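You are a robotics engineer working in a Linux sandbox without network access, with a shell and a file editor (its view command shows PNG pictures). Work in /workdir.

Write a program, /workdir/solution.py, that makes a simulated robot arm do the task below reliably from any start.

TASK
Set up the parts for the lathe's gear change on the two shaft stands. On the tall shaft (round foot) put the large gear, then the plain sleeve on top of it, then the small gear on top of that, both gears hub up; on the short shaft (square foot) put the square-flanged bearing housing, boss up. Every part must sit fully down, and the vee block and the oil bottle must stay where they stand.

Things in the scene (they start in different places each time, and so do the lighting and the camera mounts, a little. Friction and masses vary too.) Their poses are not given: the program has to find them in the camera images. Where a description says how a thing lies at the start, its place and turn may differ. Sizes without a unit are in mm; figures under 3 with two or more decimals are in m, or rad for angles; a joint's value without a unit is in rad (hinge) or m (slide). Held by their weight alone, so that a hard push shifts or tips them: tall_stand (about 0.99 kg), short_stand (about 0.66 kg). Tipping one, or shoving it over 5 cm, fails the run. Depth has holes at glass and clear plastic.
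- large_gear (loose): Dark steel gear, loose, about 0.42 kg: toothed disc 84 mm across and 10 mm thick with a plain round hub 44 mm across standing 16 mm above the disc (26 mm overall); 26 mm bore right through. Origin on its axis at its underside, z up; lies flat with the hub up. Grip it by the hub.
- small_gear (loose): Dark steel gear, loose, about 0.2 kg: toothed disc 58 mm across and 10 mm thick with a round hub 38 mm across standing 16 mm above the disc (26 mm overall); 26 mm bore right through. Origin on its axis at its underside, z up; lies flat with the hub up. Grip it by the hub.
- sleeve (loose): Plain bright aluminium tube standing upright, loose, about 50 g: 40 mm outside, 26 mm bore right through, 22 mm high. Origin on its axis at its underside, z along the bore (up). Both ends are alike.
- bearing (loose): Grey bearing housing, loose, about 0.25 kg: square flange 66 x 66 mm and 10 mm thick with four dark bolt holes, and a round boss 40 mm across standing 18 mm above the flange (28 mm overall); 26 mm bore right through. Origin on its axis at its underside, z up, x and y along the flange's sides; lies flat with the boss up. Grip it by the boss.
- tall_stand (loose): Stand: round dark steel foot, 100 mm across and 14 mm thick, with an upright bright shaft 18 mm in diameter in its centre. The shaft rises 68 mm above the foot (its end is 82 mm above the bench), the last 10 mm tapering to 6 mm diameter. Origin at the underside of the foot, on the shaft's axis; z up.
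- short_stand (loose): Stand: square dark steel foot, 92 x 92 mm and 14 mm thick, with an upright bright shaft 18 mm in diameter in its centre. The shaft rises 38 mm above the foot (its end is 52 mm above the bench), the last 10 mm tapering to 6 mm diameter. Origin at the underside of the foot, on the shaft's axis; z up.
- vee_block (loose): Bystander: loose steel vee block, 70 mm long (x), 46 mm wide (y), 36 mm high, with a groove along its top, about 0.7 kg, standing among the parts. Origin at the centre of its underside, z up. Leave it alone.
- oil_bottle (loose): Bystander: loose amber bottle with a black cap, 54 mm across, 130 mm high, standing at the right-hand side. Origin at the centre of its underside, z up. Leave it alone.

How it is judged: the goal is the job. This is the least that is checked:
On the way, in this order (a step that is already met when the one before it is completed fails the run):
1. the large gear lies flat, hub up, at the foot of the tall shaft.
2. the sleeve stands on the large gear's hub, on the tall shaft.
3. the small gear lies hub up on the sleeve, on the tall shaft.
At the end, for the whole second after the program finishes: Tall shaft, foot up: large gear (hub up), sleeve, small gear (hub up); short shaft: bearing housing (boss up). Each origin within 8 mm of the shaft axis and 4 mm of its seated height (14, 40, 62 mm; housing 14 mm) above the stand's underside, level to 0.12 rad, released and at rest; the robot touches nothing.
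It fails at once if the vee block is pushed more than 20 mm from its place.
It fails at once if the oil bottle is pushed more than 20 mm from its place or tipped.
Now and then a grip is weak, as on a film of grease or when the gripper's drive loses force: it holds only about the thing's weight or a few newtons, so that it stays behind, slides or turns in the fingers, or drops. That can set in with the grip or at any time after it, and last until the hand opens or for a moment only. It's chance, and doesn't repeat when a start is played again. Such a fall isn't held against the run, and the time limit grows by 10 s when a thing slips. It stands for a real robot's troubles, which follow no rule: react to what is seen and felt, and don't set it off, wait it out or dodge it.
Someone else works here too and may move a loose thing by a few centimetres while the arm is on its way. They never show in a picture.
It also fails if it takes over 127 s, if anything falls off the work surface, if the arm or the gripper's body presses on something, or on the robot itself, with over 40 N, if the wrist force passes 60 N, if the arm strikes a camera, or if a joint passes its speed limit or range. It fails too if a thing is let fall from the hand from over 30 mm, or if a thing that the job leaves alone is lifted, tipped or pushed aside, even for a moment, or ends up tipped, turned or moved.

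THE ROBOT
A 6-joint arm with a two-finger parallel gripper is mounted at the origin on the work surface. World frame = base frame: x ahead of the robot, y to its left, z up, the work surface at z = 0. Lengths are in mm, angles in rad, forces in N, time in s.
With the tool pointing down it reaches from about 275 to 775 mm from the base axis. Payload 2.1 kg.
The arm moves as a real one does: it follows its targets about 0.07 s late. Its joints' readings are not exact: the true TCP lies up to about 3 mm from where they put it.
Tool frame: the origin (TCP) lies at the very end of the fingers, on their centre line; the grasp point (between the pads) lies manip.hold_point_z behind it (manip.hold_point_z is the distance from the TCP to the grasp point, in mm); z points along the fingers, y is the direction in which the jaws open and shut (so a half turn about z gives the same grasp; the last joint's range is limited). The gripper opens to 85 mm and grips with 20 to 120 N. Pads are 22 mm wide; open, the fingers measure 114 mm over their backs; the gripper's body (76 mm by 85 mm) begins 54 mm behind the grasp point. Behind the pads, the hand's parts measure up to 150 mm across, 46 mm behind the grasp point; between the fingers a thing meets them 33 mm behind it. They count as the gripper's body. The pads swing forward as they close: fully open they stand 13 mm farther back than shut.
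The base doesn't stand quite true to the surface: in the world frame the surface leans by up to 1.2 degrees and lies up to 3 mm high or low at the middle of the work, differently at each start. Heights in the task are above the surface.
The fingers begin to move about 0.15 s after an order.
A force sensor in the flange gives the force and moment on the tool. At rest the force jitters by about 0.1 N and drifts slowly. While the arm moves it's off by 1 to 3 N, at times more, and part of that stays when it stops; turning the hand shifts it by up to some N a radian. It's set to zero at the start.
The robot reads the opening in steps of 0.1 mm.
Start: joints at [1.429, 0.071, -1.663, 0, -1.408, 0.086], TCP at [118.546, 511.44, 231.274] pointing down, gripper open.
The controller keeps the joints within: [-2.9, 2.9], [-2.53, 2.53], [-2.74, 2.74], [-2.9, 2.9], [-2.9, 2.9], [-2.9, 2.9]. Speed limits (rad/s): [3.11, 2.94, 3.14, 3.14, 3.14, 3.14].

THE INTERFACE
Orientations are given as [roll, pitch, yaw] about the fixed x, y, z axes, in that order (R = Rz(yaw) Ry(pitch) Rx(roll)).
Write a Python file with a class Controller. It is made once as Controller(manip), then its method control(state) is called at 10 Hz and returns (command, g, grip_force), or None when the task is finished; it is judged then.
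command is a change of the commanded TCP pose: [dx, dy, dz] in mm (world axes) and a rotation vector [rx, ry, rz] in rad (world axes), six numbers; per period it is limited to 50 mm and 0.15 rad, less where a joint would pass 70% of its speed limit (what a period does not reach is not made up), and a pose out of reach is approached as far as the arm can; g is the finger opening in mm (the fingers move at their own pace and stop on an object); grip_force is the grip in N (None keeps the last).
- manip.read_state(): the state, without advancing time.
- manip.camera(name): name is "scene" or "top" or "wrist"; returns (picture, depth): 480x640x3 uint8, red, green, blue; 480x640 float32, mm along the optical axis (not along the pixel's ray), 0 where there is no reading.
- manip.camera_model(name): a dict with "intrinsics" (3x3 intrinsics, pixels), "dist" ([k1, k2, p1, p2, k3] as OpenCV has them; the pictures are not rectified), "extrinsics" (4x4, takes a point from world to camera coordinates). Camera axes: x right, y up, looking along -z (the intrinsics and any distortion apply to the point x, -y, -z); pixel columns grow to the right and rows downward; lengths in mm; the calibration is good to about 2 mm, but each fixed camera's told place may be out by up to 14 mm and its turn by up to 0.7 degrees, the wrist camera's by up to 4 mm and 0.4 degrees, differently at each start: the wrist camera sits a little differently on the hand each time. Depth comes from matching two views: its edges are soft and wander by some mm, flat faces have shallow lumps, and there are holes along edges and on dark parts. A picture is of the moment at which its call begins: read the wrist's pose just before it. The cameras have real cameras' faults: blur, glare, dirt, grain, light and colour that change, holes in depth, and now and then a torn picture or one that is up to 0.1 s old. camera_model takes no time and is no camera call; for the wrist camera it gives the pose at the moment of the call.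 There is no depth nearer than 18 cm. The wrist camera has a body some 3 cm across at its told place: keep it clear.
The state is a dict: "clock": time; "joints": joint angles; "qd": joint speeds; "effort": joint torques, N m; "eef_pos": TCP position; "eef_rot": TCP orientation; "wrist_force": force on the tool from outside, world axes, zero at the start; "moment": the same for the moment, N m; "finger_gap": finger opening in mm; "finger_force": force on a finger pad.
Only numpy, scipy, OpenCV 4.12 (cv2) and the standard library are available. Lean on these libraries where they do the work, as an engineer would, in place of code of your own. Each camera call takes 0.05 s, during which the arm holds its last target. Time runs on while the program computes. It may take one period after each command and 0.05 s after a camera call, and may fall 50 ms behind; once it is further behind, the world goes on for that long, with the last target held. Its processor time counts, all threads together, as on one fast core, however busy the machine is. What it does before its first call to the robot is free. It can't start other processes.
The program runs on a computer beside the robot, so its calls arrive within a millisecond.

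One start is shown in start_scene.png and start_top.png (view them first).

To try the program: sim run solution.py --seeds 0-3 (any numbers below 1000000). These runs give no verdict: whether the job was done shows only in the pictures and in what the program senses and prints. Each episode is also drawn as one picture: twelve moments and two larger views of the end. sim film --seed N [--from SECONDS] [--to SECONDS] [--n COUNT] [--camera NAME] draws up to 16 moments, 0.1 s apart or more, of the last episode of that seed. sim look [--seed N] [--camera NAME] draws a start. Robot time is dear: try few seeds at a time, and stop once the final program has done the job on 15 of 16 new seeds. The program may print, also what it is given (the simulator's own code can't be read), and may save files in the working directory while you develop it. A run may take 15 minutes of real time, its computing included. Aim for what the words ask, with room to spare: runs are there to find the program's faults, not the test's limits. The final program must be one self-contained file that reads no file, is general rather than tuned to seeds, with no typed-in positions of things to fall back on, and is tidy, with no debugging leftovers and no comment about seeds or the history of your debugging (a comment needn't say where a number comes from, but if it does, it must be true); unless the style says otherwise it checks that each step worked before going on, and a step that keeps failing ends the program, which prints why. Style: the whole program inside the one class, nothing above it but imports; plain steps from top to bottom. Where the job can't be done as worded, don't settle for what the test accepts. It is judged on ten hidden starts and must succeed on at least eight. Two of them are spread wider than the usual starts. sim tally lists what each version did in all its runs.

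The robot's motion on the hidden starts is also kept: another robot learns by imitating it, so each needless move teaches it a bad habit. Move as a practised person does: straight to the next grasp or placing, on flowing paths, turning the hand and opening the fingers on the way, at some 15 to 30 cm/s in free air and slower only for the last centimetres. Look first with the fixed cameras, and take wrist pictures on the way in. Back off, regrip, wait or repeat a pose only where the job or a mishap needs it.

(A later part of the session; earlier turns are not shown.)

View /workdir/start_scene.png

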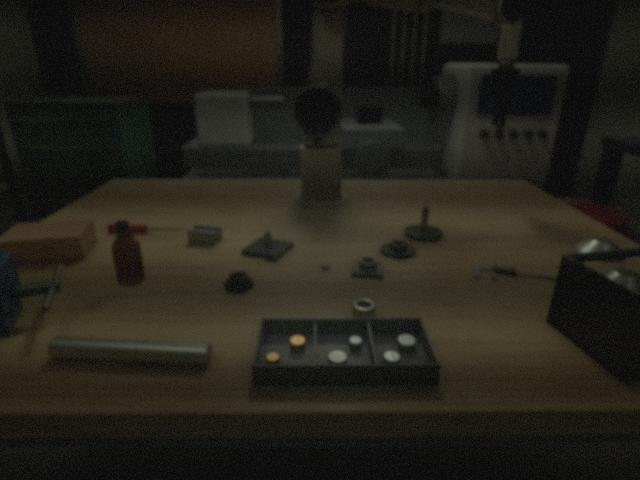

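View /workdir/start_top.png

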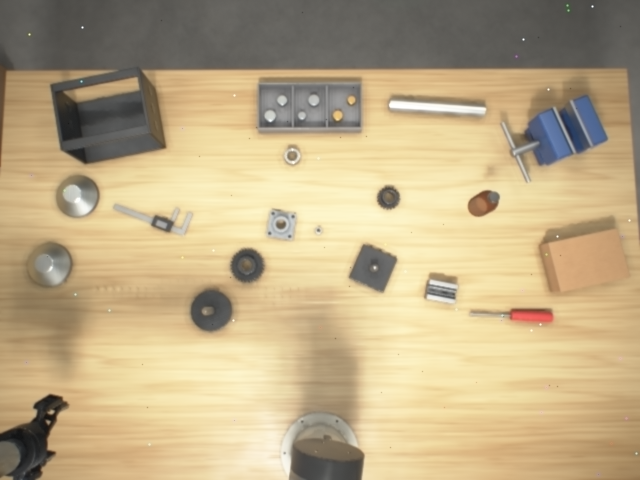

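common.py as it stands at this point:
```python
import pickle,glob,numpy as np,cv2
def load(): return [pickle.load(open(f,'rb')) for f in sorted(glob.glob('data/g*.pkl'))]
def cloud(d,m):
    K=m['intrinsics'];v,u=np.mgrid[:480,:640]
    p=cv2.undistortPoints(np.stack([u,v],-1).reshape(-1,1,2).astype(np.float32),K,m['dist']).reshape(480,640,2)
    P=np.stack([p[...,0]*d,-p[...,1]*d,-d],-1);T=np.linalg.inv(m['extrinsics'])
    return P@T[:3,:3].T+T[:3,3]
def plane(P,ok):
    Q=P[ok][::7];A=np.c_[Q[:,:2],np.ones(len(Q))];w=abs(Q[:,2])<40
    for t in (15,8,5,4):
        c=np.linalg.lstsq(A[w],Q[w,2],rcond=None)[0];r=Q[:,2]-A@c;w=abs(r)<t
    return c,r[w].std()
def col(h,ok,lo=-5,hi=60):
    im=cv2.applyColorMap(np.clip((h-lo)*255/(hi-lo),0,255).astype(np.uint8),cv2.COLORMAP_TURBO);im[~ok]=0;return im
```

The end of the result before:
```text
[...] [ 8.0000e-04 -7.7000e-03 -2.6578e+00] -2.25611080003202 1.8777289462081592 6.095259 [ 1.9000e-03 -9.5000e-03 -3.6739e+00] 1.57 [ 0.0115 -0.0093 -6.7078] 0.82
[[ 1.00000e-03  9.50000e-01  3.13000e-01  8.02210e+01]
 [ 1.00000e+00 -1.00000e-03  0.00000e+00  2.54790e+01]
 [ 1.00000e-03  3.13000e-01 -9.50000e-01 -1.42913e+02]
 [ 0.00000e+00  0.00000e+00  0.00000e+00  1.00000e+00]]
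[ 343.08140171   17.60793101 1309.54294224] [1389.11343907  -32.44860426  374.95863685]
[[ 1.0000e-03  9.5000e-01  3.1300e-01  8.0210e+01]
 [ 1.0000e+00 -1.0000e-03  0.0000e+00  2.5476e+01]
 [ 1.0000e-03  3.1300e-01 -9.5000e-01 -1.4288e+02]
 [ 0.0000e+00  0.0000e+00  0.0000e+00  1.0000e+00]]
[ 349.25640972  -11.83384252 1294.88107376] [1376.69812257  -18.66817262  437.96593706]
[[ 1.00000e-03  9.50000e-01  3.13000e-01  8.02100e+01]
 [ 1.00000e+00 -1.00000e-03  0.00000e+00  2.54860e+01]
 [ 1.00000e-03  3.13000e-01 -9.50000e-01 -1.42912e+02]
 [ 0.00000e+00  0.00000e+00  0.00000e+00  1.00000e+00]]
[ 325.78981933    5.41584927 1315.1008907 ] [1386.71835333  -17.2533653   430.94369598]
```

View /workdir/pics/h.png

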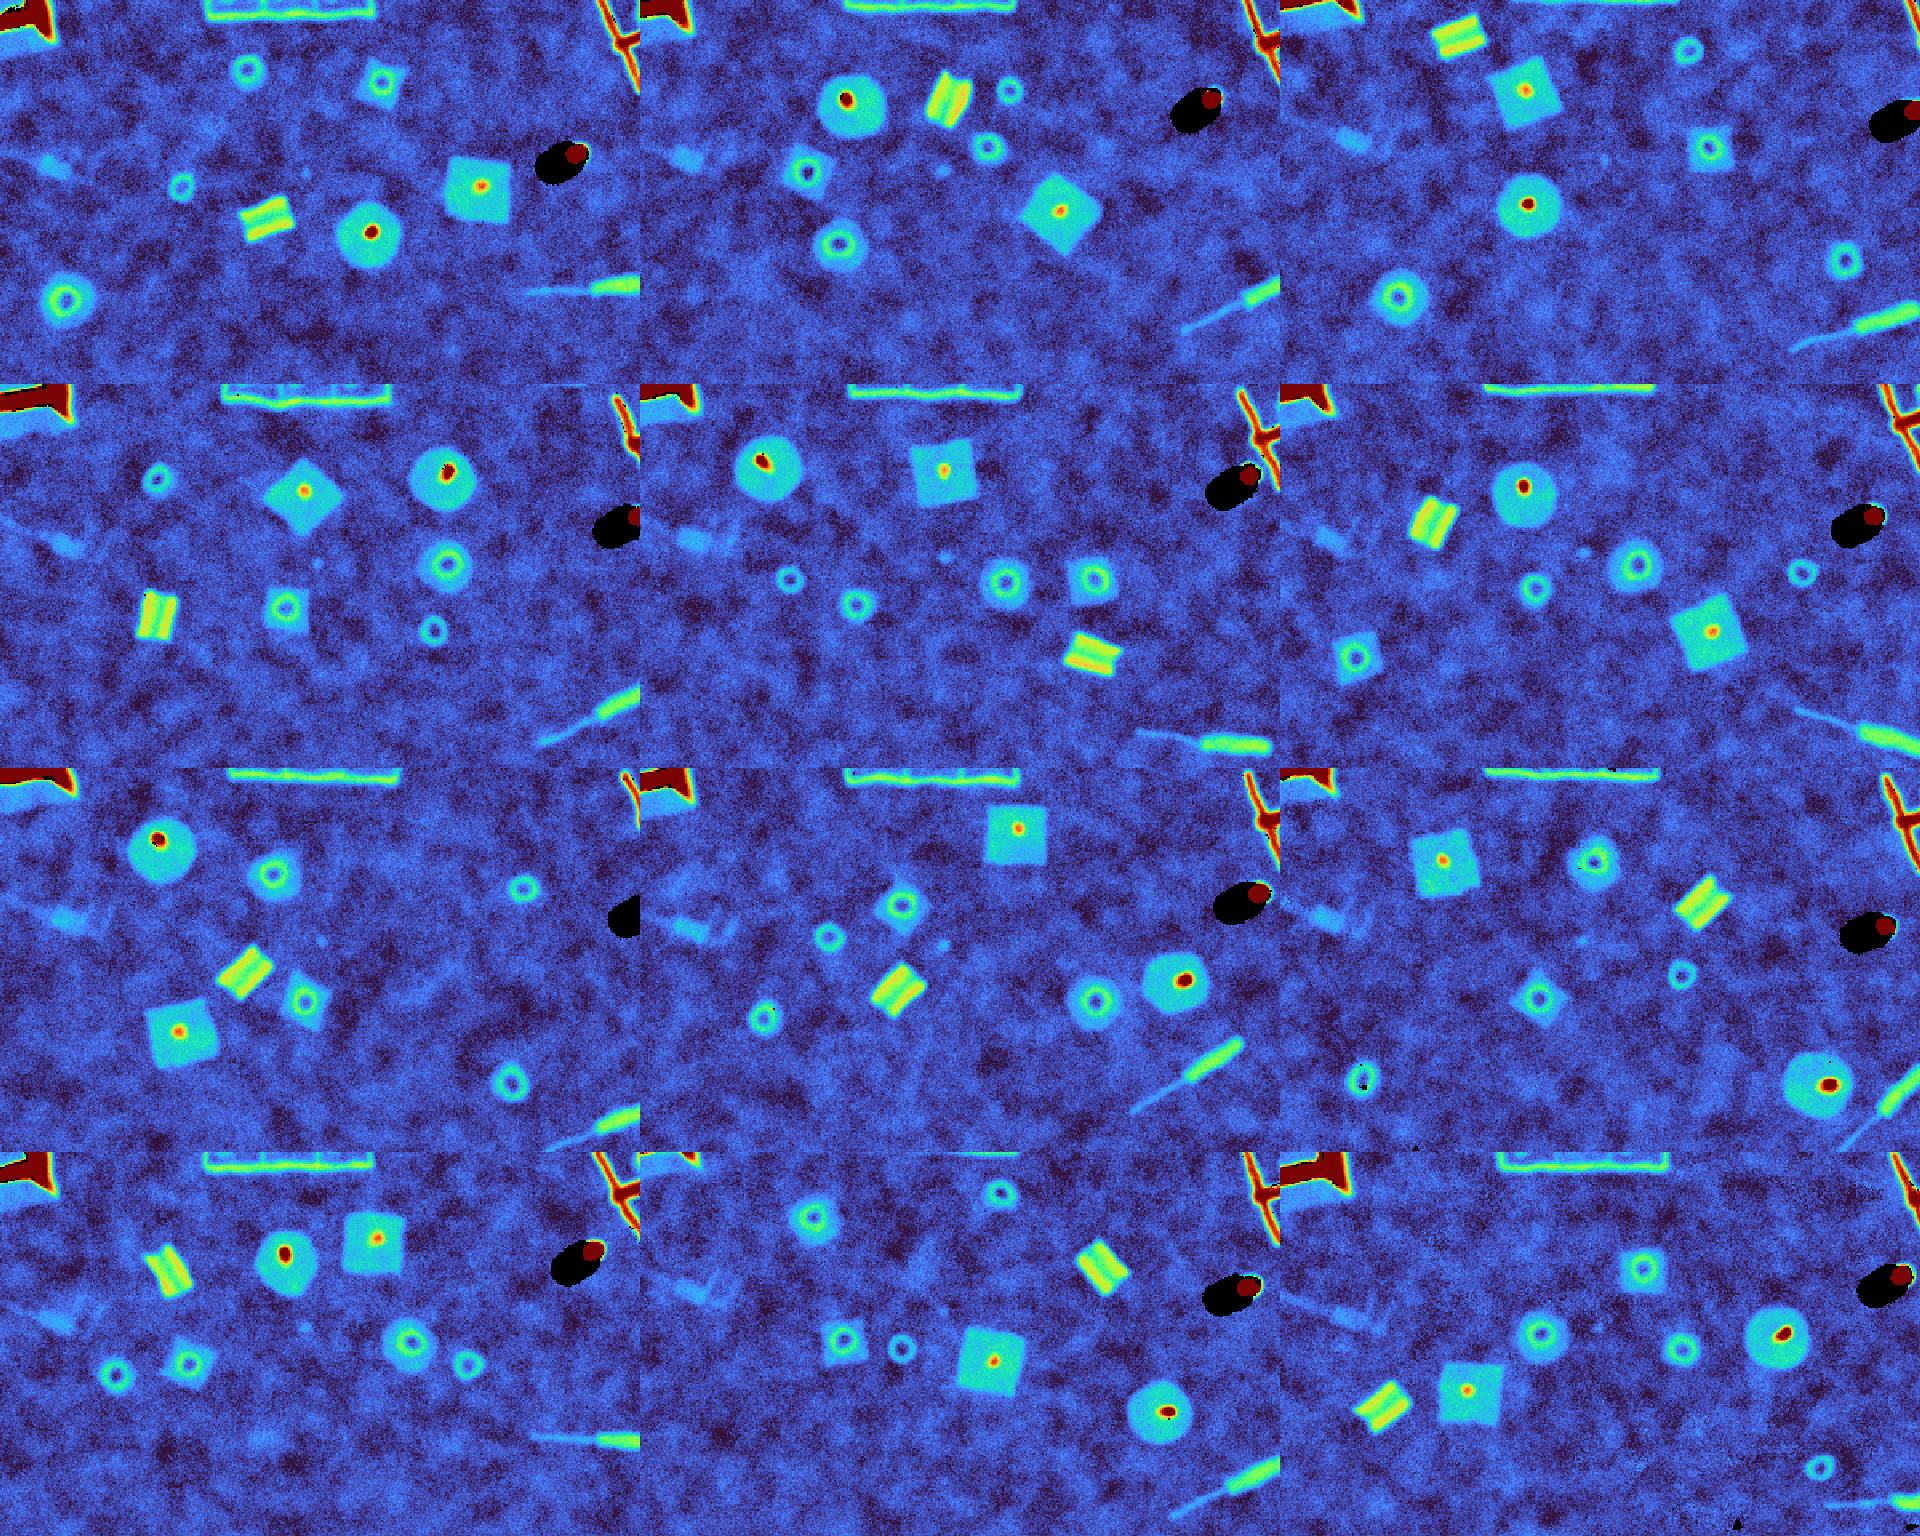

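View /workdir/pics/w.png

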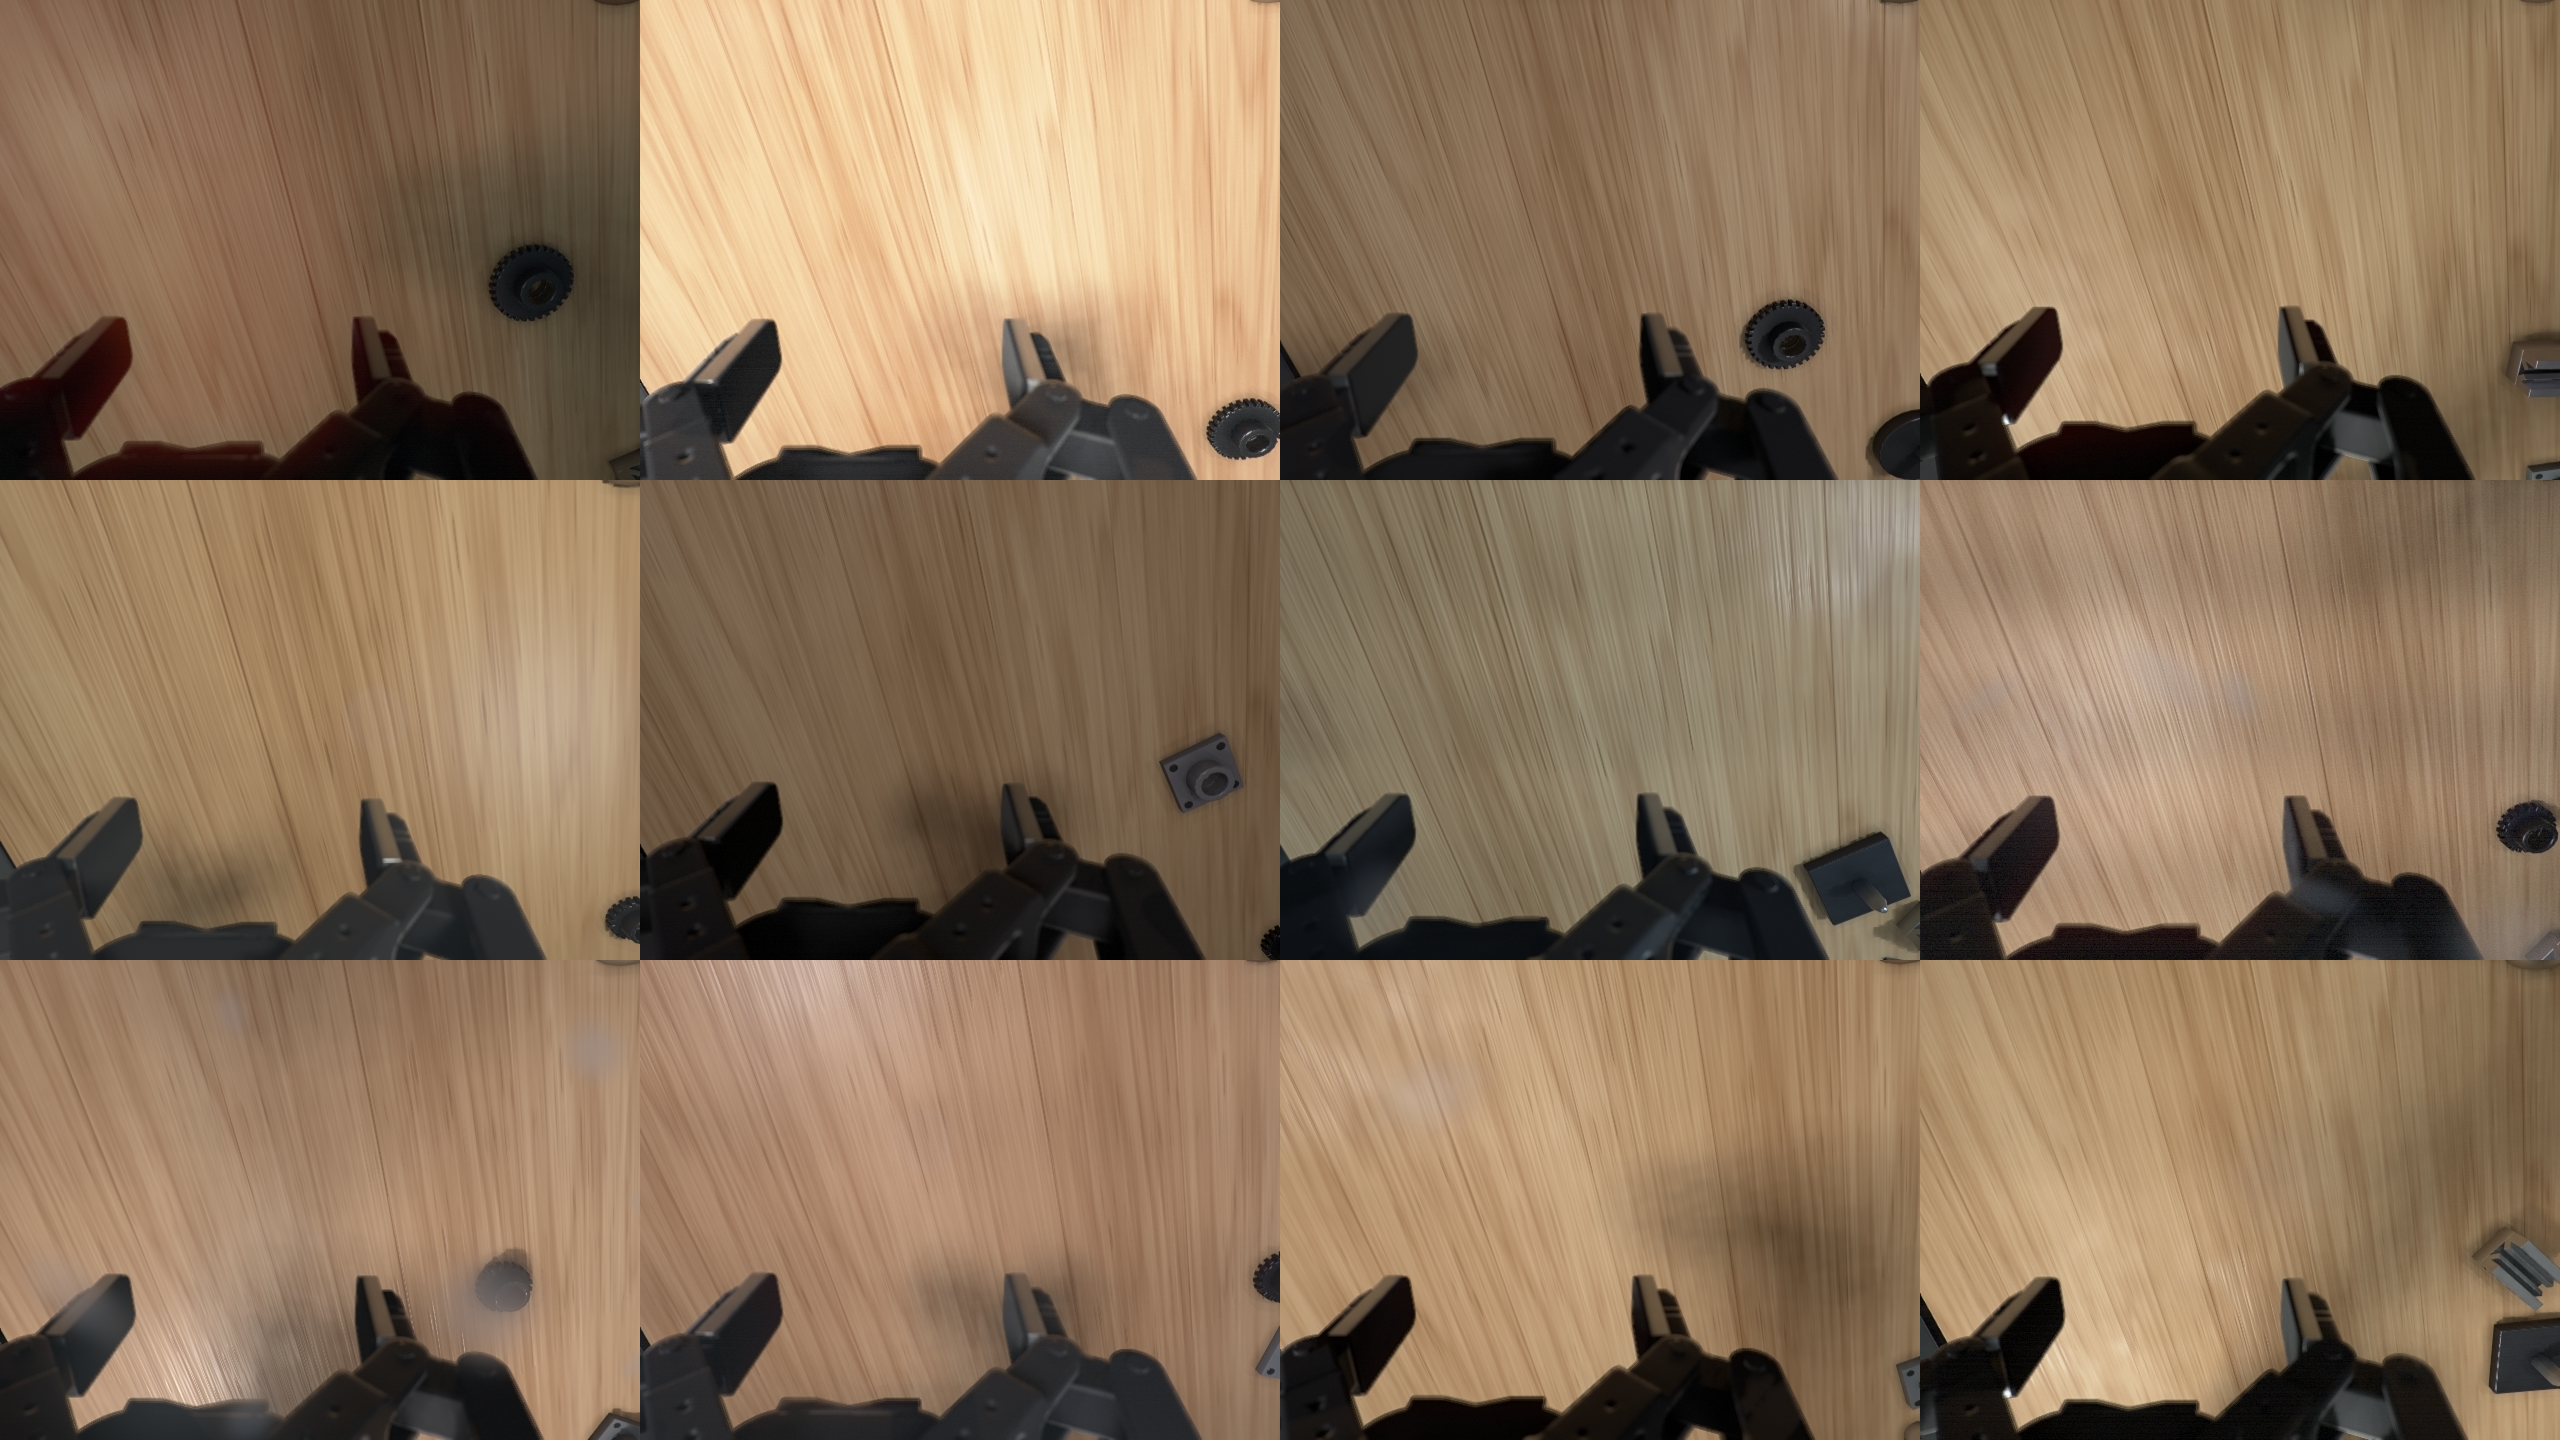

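```bash
cd /workdir; cat > v3.py <<'E'
from common import *
from scipy.spatial.transform import Rotation as R
D=load();rows=[]
for d in [D[1],D[4],D[5],D[8]]:
    T=np.eye(4);T[:3,:3]=R.from_euler('xyz',d['st']['eef_rot']).as_matrix();T[:3,3]=d['st']['eef_pos']
    m=d['wrist_m'];E=np.diag([1,-1,-1,1])@m['extrinsics']@T
    im=(255*(d['wrist'][0][0][...,::-1]/255)**.6).astype(np.uint8);im=cv2.resize(im[290:450,20:460],None,fx=4,fy=4,interpolation=cv2.INTER_CUBIC)
    for s in(-1,1):
        P=np.array([[x,s*y,z] for x in(-11,11) for y in (42.7,50) for z in(-13,-50.4)],float)
        uv=cv2.projectPoints(P@E[:3,:3].T+E[:3,3],np.zeros(3),np.zeros(3),m['intrinsics'],m['dist'])[0][:,0]
        for p in uv: cv2.circle(im,tuple(((p-[20,290]+.5)*4).astype(int)),3,(0,255,0),-1)
    rows.append(im)
cv2.imwrite('pics/f.png',np.vstack(rows[:3]))
E
python3 v3.py
```

View /workdir/pics/f.png

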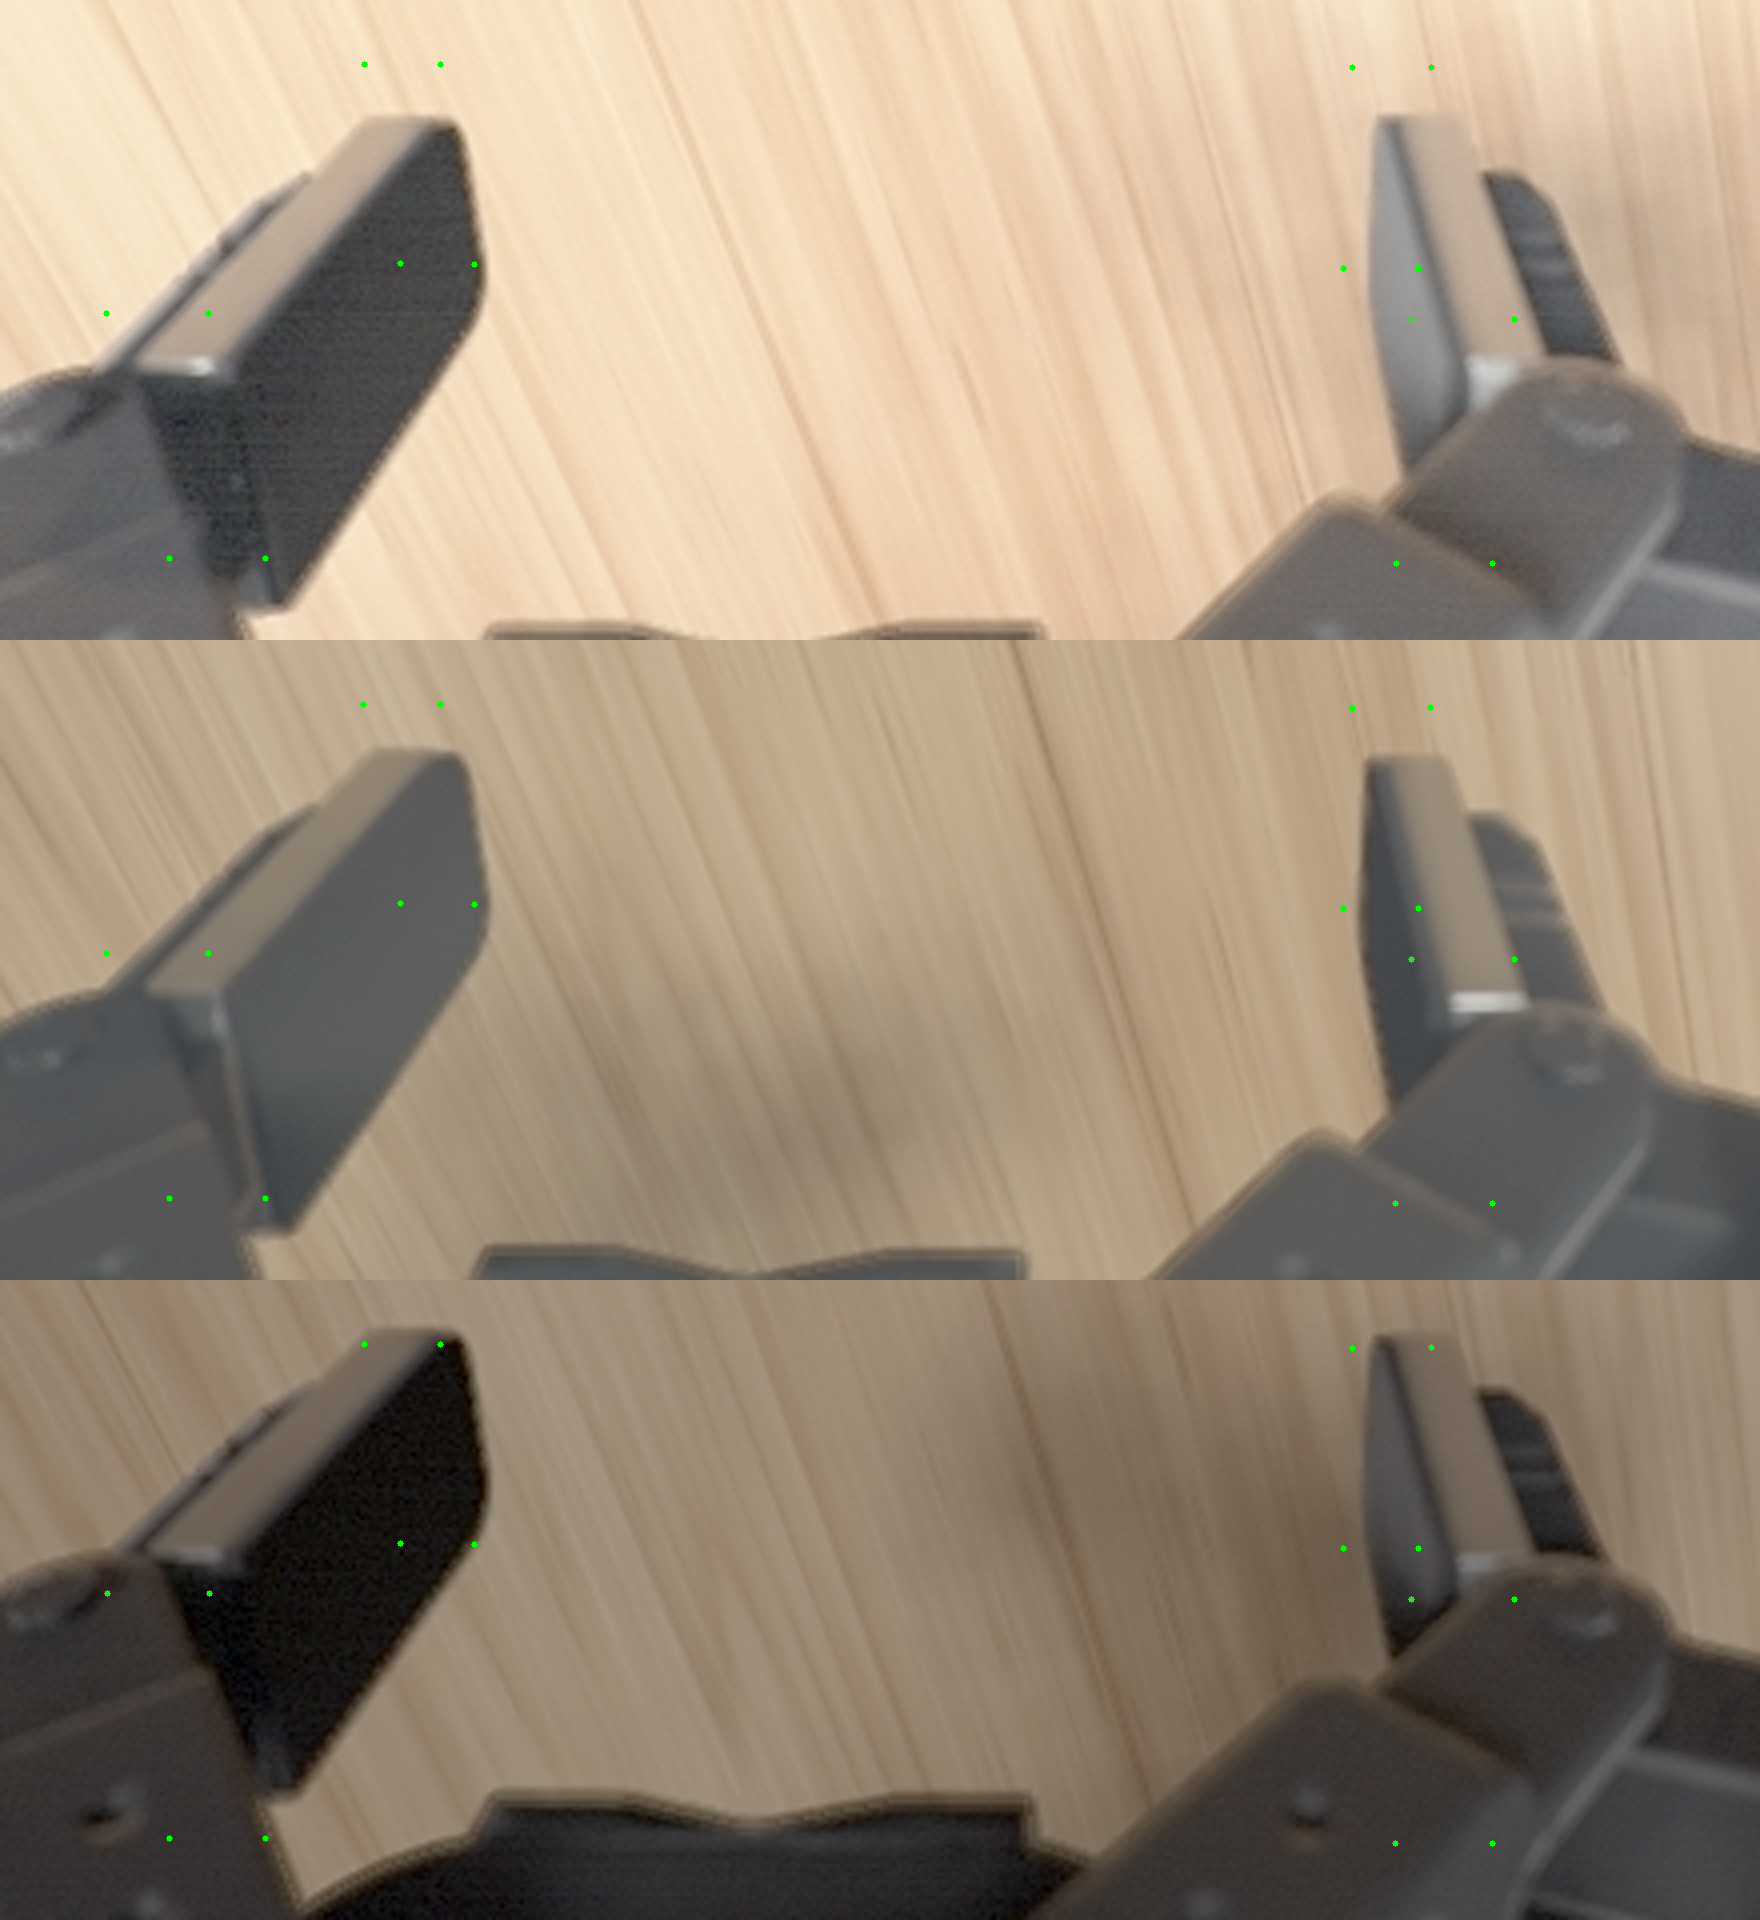

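```bash
cd /workdir; cat > per.py <<'E'
from types import SimpleNamespace
import cv2, numpy as np
from scipy.optimize import linear_sum_assignment
from scipy.spatial.transform import Rotation

class Per:
    # (bottom, top, half length, half width or None if round, bore radius)
    SHAPES = {
        "large gear": [(0, 10, 40.5, None, 13), (10, 26, 22, None, 13)],
        "sleeve": [(0, 22, 20, None, 13)],
        "small gear": [(0, 10, 27.5, None, 13), (10, 26, 19, None, 13)],
        "bearing": [(0, 10, 33, 33, 13), (10, 28, 20, None, 13)],
        "tall stand": [(0, 14, 50, None, 0), (14, 75, 9, None, 0), (75, 82, 5, None, 0)],
        "short stand": [(0, 14, 46, 46, 0), (14, 45, 9, None, 0), (45, 52, 5, None, 0)],
        "vee block": [(0, 32, 35, 23, 0)],
    }
    def __init__(self): self.rays={}
    def view(self, name, rgb, depth, model, to_world):
        if name not in self.rays:
            px = np.mgrid[:480, :640][::-1].reshape(2, -1).T.astype(np.float32)
            r = cv2.undistortPoints(px[:, None], model["intrinsics"], model["dist"]).reshape(480, 640, 2)
            self.rays[name] = np.dstack([r, np.ones((480, 640), np.float32)])
        rays=self.rays[name]
        pose = to_world @ np.diag([1., -1, -1, 1])
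        pts = (rays[::6, ::6] * depth[::6, ::6, None])[depth[::6, ::6] > 0] @ pose[:3, :3].T + pose[:3, 3]
        A = np.c_[pts[:, :2], np.ones(len(pts))]
        keep = abs(pts[:, 2]) < 40
        for tol in (10, 6, 4, 3, 3):
            c = np.linalg.lstsq(A[keep], pts[keep, 2], rcond=None)[0]
            keep = abs(pts[:, 2] - A @ c) < tol
        bench = np.eye(4)
        bench[:3, :3] = Rotation.from_rotvec([c[1], -c[0], 0]).as_matrix()
        bench[2, 3] = c[2]
        pose = np.linalg.inv(bench) @ pose
        height = depth * (rays @ pose[2, :3].astype(np.float32)) + np.float32(pose[2, 3])
        height[depth==0]=np.nan
        return SimpleNamespace(rgb=rgb, height=height, pose=pose, eye=pose[:3,3], bench=bench, K=model["intrinsics"], dist=model["dist"],plane=c,
            cell=2.0 if name=='top' else 1.0, blur=4.0 if name=='top' else 1.5)
    def patch(self, v, img, centre, half):
        n = int(half / v.cell)
        grid = np.array([[v.cell, 0, centre[0] - n * v.cell], [0, v.cell, centre[1] - n * v.cell], [0, 0, 0]])
        grid[:, 2] -= v.eye
        H = v.pose[:3, :3].T @ grid
        mx, my = cv2.initUndistortRectifyMap(v.K, v.dist, np.linalg.inv(H), np.eye(3), (2*n+1, 2*n+1), cv2.CV_32FC1)
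        return cv2.remap(img, mx, my, cv2.INTER_LINEAR, borderValue=(np.nan,)*4)
    def outline(self, a, b, yaw):
        if b is None:
            t = np.linspace(0, 2*np.pi, 48, endpoint=False)
            return a*np.c_[np.cos(t), np.sin(t)]
        c, s = np.cos(yaw), np.sin(yaw)
        return np.array([[a, b], [-a, b], [-a, -b], [a, -b]]) @ np.array([[c, s], [-s, c]])
    def render(self, v, shape, xy, yaw, half):
        n = int(half / v.cell)
        img = np.zeros((2*n+1, 2*n+1), np.float32)
        for lo, hi, a, b, bore in shape:
            rings = [self.outline(a-v.cell*.4, b and b-v.cell*.4, yaw)] + ([self.outline(bore+v.cell*.4, None, 0)] if bore else [])
            for h in np.linspace(lo, hi, int((hi-lo)/3)+2):
                k = v.eye[2] / (v.eye[2] - h)
                shift = (xy - v.eye[:2]) * (k - 1)
                cv2.fillPoly(img, [np.round(((r*k + shift)/v.cell + n)*16).astype(np.int32) for r in rings], float(h), shift=4)
        return img
    def match(self, v, shape, xy, yaws, reach):
        top=shape[-1][1]
        half = max(np.hypot(s[2],s[3] or 0)*v.eye[2]/(v.eye[2]-s[1])+abs(xy-v.eye[:2]).max()*s[1]/(v.eye[2]-s[1]) for s in shape)+10
        half=min(half,110)//v.cell*v.cell
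        seen = self.patch(v, v.height, xy, half+reach)
        valid = np.isfinite(seen).astype(np.float32)
        seen = np.clip(np.nan_to_num(seen), -5, top+10)
        corr = lambda a, b: cv2.matchTemplate(a, b, cv2.TM_CCORR)
        best=None
        for yaw in yaws:
            t = self.render(v, shape, xy, yaw, half)
            mask = (cv2.distanceTransform((t == 0).astype(np.uint8), cv2.DIST_L2, 3) < 9/v.cell).astype(np.float32)
            t = cv2.GaussianBlur(t, (0, 0), v.blur/v.cell)*mask
            energy = corr(valid, t*t)
            share = corr(valid, (t>5).astype(np.float32))/(t>5).sum()
            cost = (corr(seen*seen, mask) - 2*corr(seen, t) + energy)/(energy+1e3)
            cost[share<0.2]=9
            i, j = np.unravel_index(cost.argmin(), cost.shape)
            if best is None or cost[i,j]<best.misfit:
                d=(np.array([j,i])-cost.shape[0]//2).astype(float)
                if 0<i<len(cost)-1 and 0<j<len(cost)-1:
                    for k,(a,b,c) in enumerate((cost[i,j-1:j+2],cost[i-1:i+2,j])):
                        d[k]+=(a-c)/(2*(a-2*b+c)+1e-9)
                best=SimpleNamespace(xy=xy+d*v.cell*(1-12/v.eye[2]),yaw=yaw,misfit=float(cost[i,j]),share=float(share[i,j]))
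        return best
    def yaws(self, shape):
        a,b=shape[0][2:4]
        return [0.] if b is None else np.arange(0, np.pi/2 if a==b else np.pi, np.pi/12)
    def survey(self, v):
        centre=np.array([500.,0]);half=460
        h=self.patch(v,v.height,centre,half)
        h=cv2.GaussianBlur(np.nan_to_num(h),(0,0),1.5)
        n,lab,stats,cen=cv2.connectedComponentsWithStats((h>6).astype(np.uint8))
        spots=[]
        for i in range(1,n):
            xy=centre-half+cen[i]*v.cell
            if 600<stats[i,4]*v.cell**2<14000 and 230<np.hypot(*xy)<830: spots.append(xy)
        F=[[self.match(v,s,xy,self.yaws(s),12) for xy in spots] for s in self.SHAPES.values()]
        C=np.array([[f.misfit for f in r] for r in F])
        r,c=linear_sum_assignment(C)
        return {k:F[i][j] for k,i,j in zip(self.SHAPES,r,c)},C,c
E
cat > t1.py <<'E'
from common import *
from per import *
import time
cv2.setNumThreads(1)
np.set_printoptions(precision=3,suppress=True,linewidth=200)
p=Per()
for d in load():
    dd=np.array([x[1] for x in d['top']][:2]);n=(dd>0).sum(0);z=(dd.sum(0)/np.maximum(n,1)).astype(np.float32)
    t=time.time();v=p.view('top',d['top'][0][0],z,d['top_m'],np.linalg.inv(d['top_m']['extrinsics']))
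    r,C,c=p.survey(v);print(round(time.time()-t,2),C.shape,[tuple(f.xy.round().astype(int).tolist()) for f in r.values()])
    A=C[:,c];own=np.diag(A).copy();A=A+np.eye(7)*9;rest=np.delete(C,c,1)
    print('  own',own,'other model',A.min(0),'clutter',rest.min(1) if rest.size else '')
E
python3 t1.py
```

```text
0.55 (7, 10) [(336, 385), (504, 211), (685, 108), (661, -99), (424, -73), (492, -241), (452, 81)]
  own [0.063 0.097 0.045 0.055 0.022 0.046 0.079] other model [0.146 0.231 0.15  0.116 0.155 0.126 0.497] clutter [0.542 0.319 0.386 0.496 0.583 0.678 0.462]
0.53 (7, 10) [(427, 155), (658, -102), (572, -68), (537, 203), (636, 139), (472, -171), (642, -9)]
  own [0.062 0.09  0.063 0.061 0.038 0.043 0.08 ] other model [0.094 0.227 0.232 0.097 0.16  0.162 0.467] clutter [0.612 0.302 0.414 0.552 0.671 0.729 0.577]
0.48 (7, 9) [(315, 292), (702, -136), (386, -374), (552, -169), (457, 100), (630, 112), (714, 217)]
  own [0.054 0.078 0.078 0.059 0.025 0.043 0.056] other model [0.139 0.209 0.232 0.114 0.143 0.15  0.464] clutter [0.612 0.356 0.436 0.554 0.587 0.648 0.505]
0.47 (7, 9) [(516, -197), (415, -175), (647, 247), (447, 48), (649, -193), (623, 22), (434, 242)]
  own [0.037 0.093 0.125 0.049 0.032 0.039 0.064] other model [0.078 0.237 0.116 0.08  0.167 0.159 0.455] clutter [0.675 0.418 0.512 0.618 0.628 0.68  0.577]
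0.46 (7, 9) [(501, -92), (500, 236), (465, 134), (509, -226), (671, 276), (670, 6), (393, -221)]
  own [0.041 0.138 0.039 0.043 0.028 0.049 0.067] other model [0.057 0.357 0.207 0.062 0.178 0.193 0.497] clutter [0.59  0.312 0.405 0.527 0.487 0.507 0.426]
0.52 (7, 10) [(505, -79), (490, -329), (472, 76), (375, 345), (619, 90), (401, -184), (576, 230)]
  own [0.055 0.091 0.066 0.041 0.049 0.043 0.068] other model [0.097 0.275 0.241 0.09  0.155 0.148 0.446] clutter [0.606 0.499 0.599 0.559 0.472 0.514 0.38 ]
0.48 (7, 9) [(627, 72), (617, -306), (325, -288), (435, 19), (664, 243), (383, 202), (476, 108)]
  own [0.043 0.059 0.099 0.08  0.039 0.032 0.055] other model [0.088 0.094 0.238 0.117 0.18  0.116 0.464] clutter [0.524 0.313 0.37  0.47  0.542 0.566 0.432]
0.47 (7, 9) [(443, -235), (534, 168), (412, 262), (584, 59), (473, -355), (700, -114), (456, 63)]
  own [0.035 0.067 0.076 0.055 0.035 0.034 0.058] other model [0.084 0.113 0.263 0.081 0.211 0.155 0.462] clutter [0.577 0.397 0.427 0.532 0.496 0.503 0.428]
0.42 (7, 8) [(649, -26), (479, -161), (314, 312), (439, 54), (320, -370), (642, 203), (587, -190)]
  own [0.064 0.067 0.1   0.06  0.032 0.049 0.065] other model [0.095 0.217 0.232 0.106 0.22  0.172 0.46 ] clutter [0.689 0.377 0.505 0.637 0.759 0.76  0.733]
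0.52 (7, 10) [(512, -152), (476, -238), (477, 297), (490, 186), (646, 34), (672, -104), (633, 212)]
  own [0.051 0.059 0.069 0.059 0.032 0.044 0.06 ] other model [0.095 0.139 0.193 0.105 0.197 0.148 0.442] clutter [0.586 0.397 0.447 0.539 0.623 0.695 0.411]
0.47 (7, 9) [(669, 205), (469, 63), (714, -84), (479, 153), (380, -333), (451, -75), (600, -242)]
  own [0.046 0.123 0.105 0.063 0.051 0.04  0.066] other model [0.067 0.326 0.14  0.135 0.174 0.137 0.491] clutter [0.559 0.395 0.48  0.534 0.607 0.658 0.485]
0.37 (7, 7) [(501, 87), (297, -332), (477, -129), (604, -71), (494, -274), (414, 196), (393, 323)]
  own [0.041 0.226 0.057 0.045 0.038 0.038 0.061] other model [0.074 0.423 0.176 0.047 0.177 0.158 0.468] clutter
```

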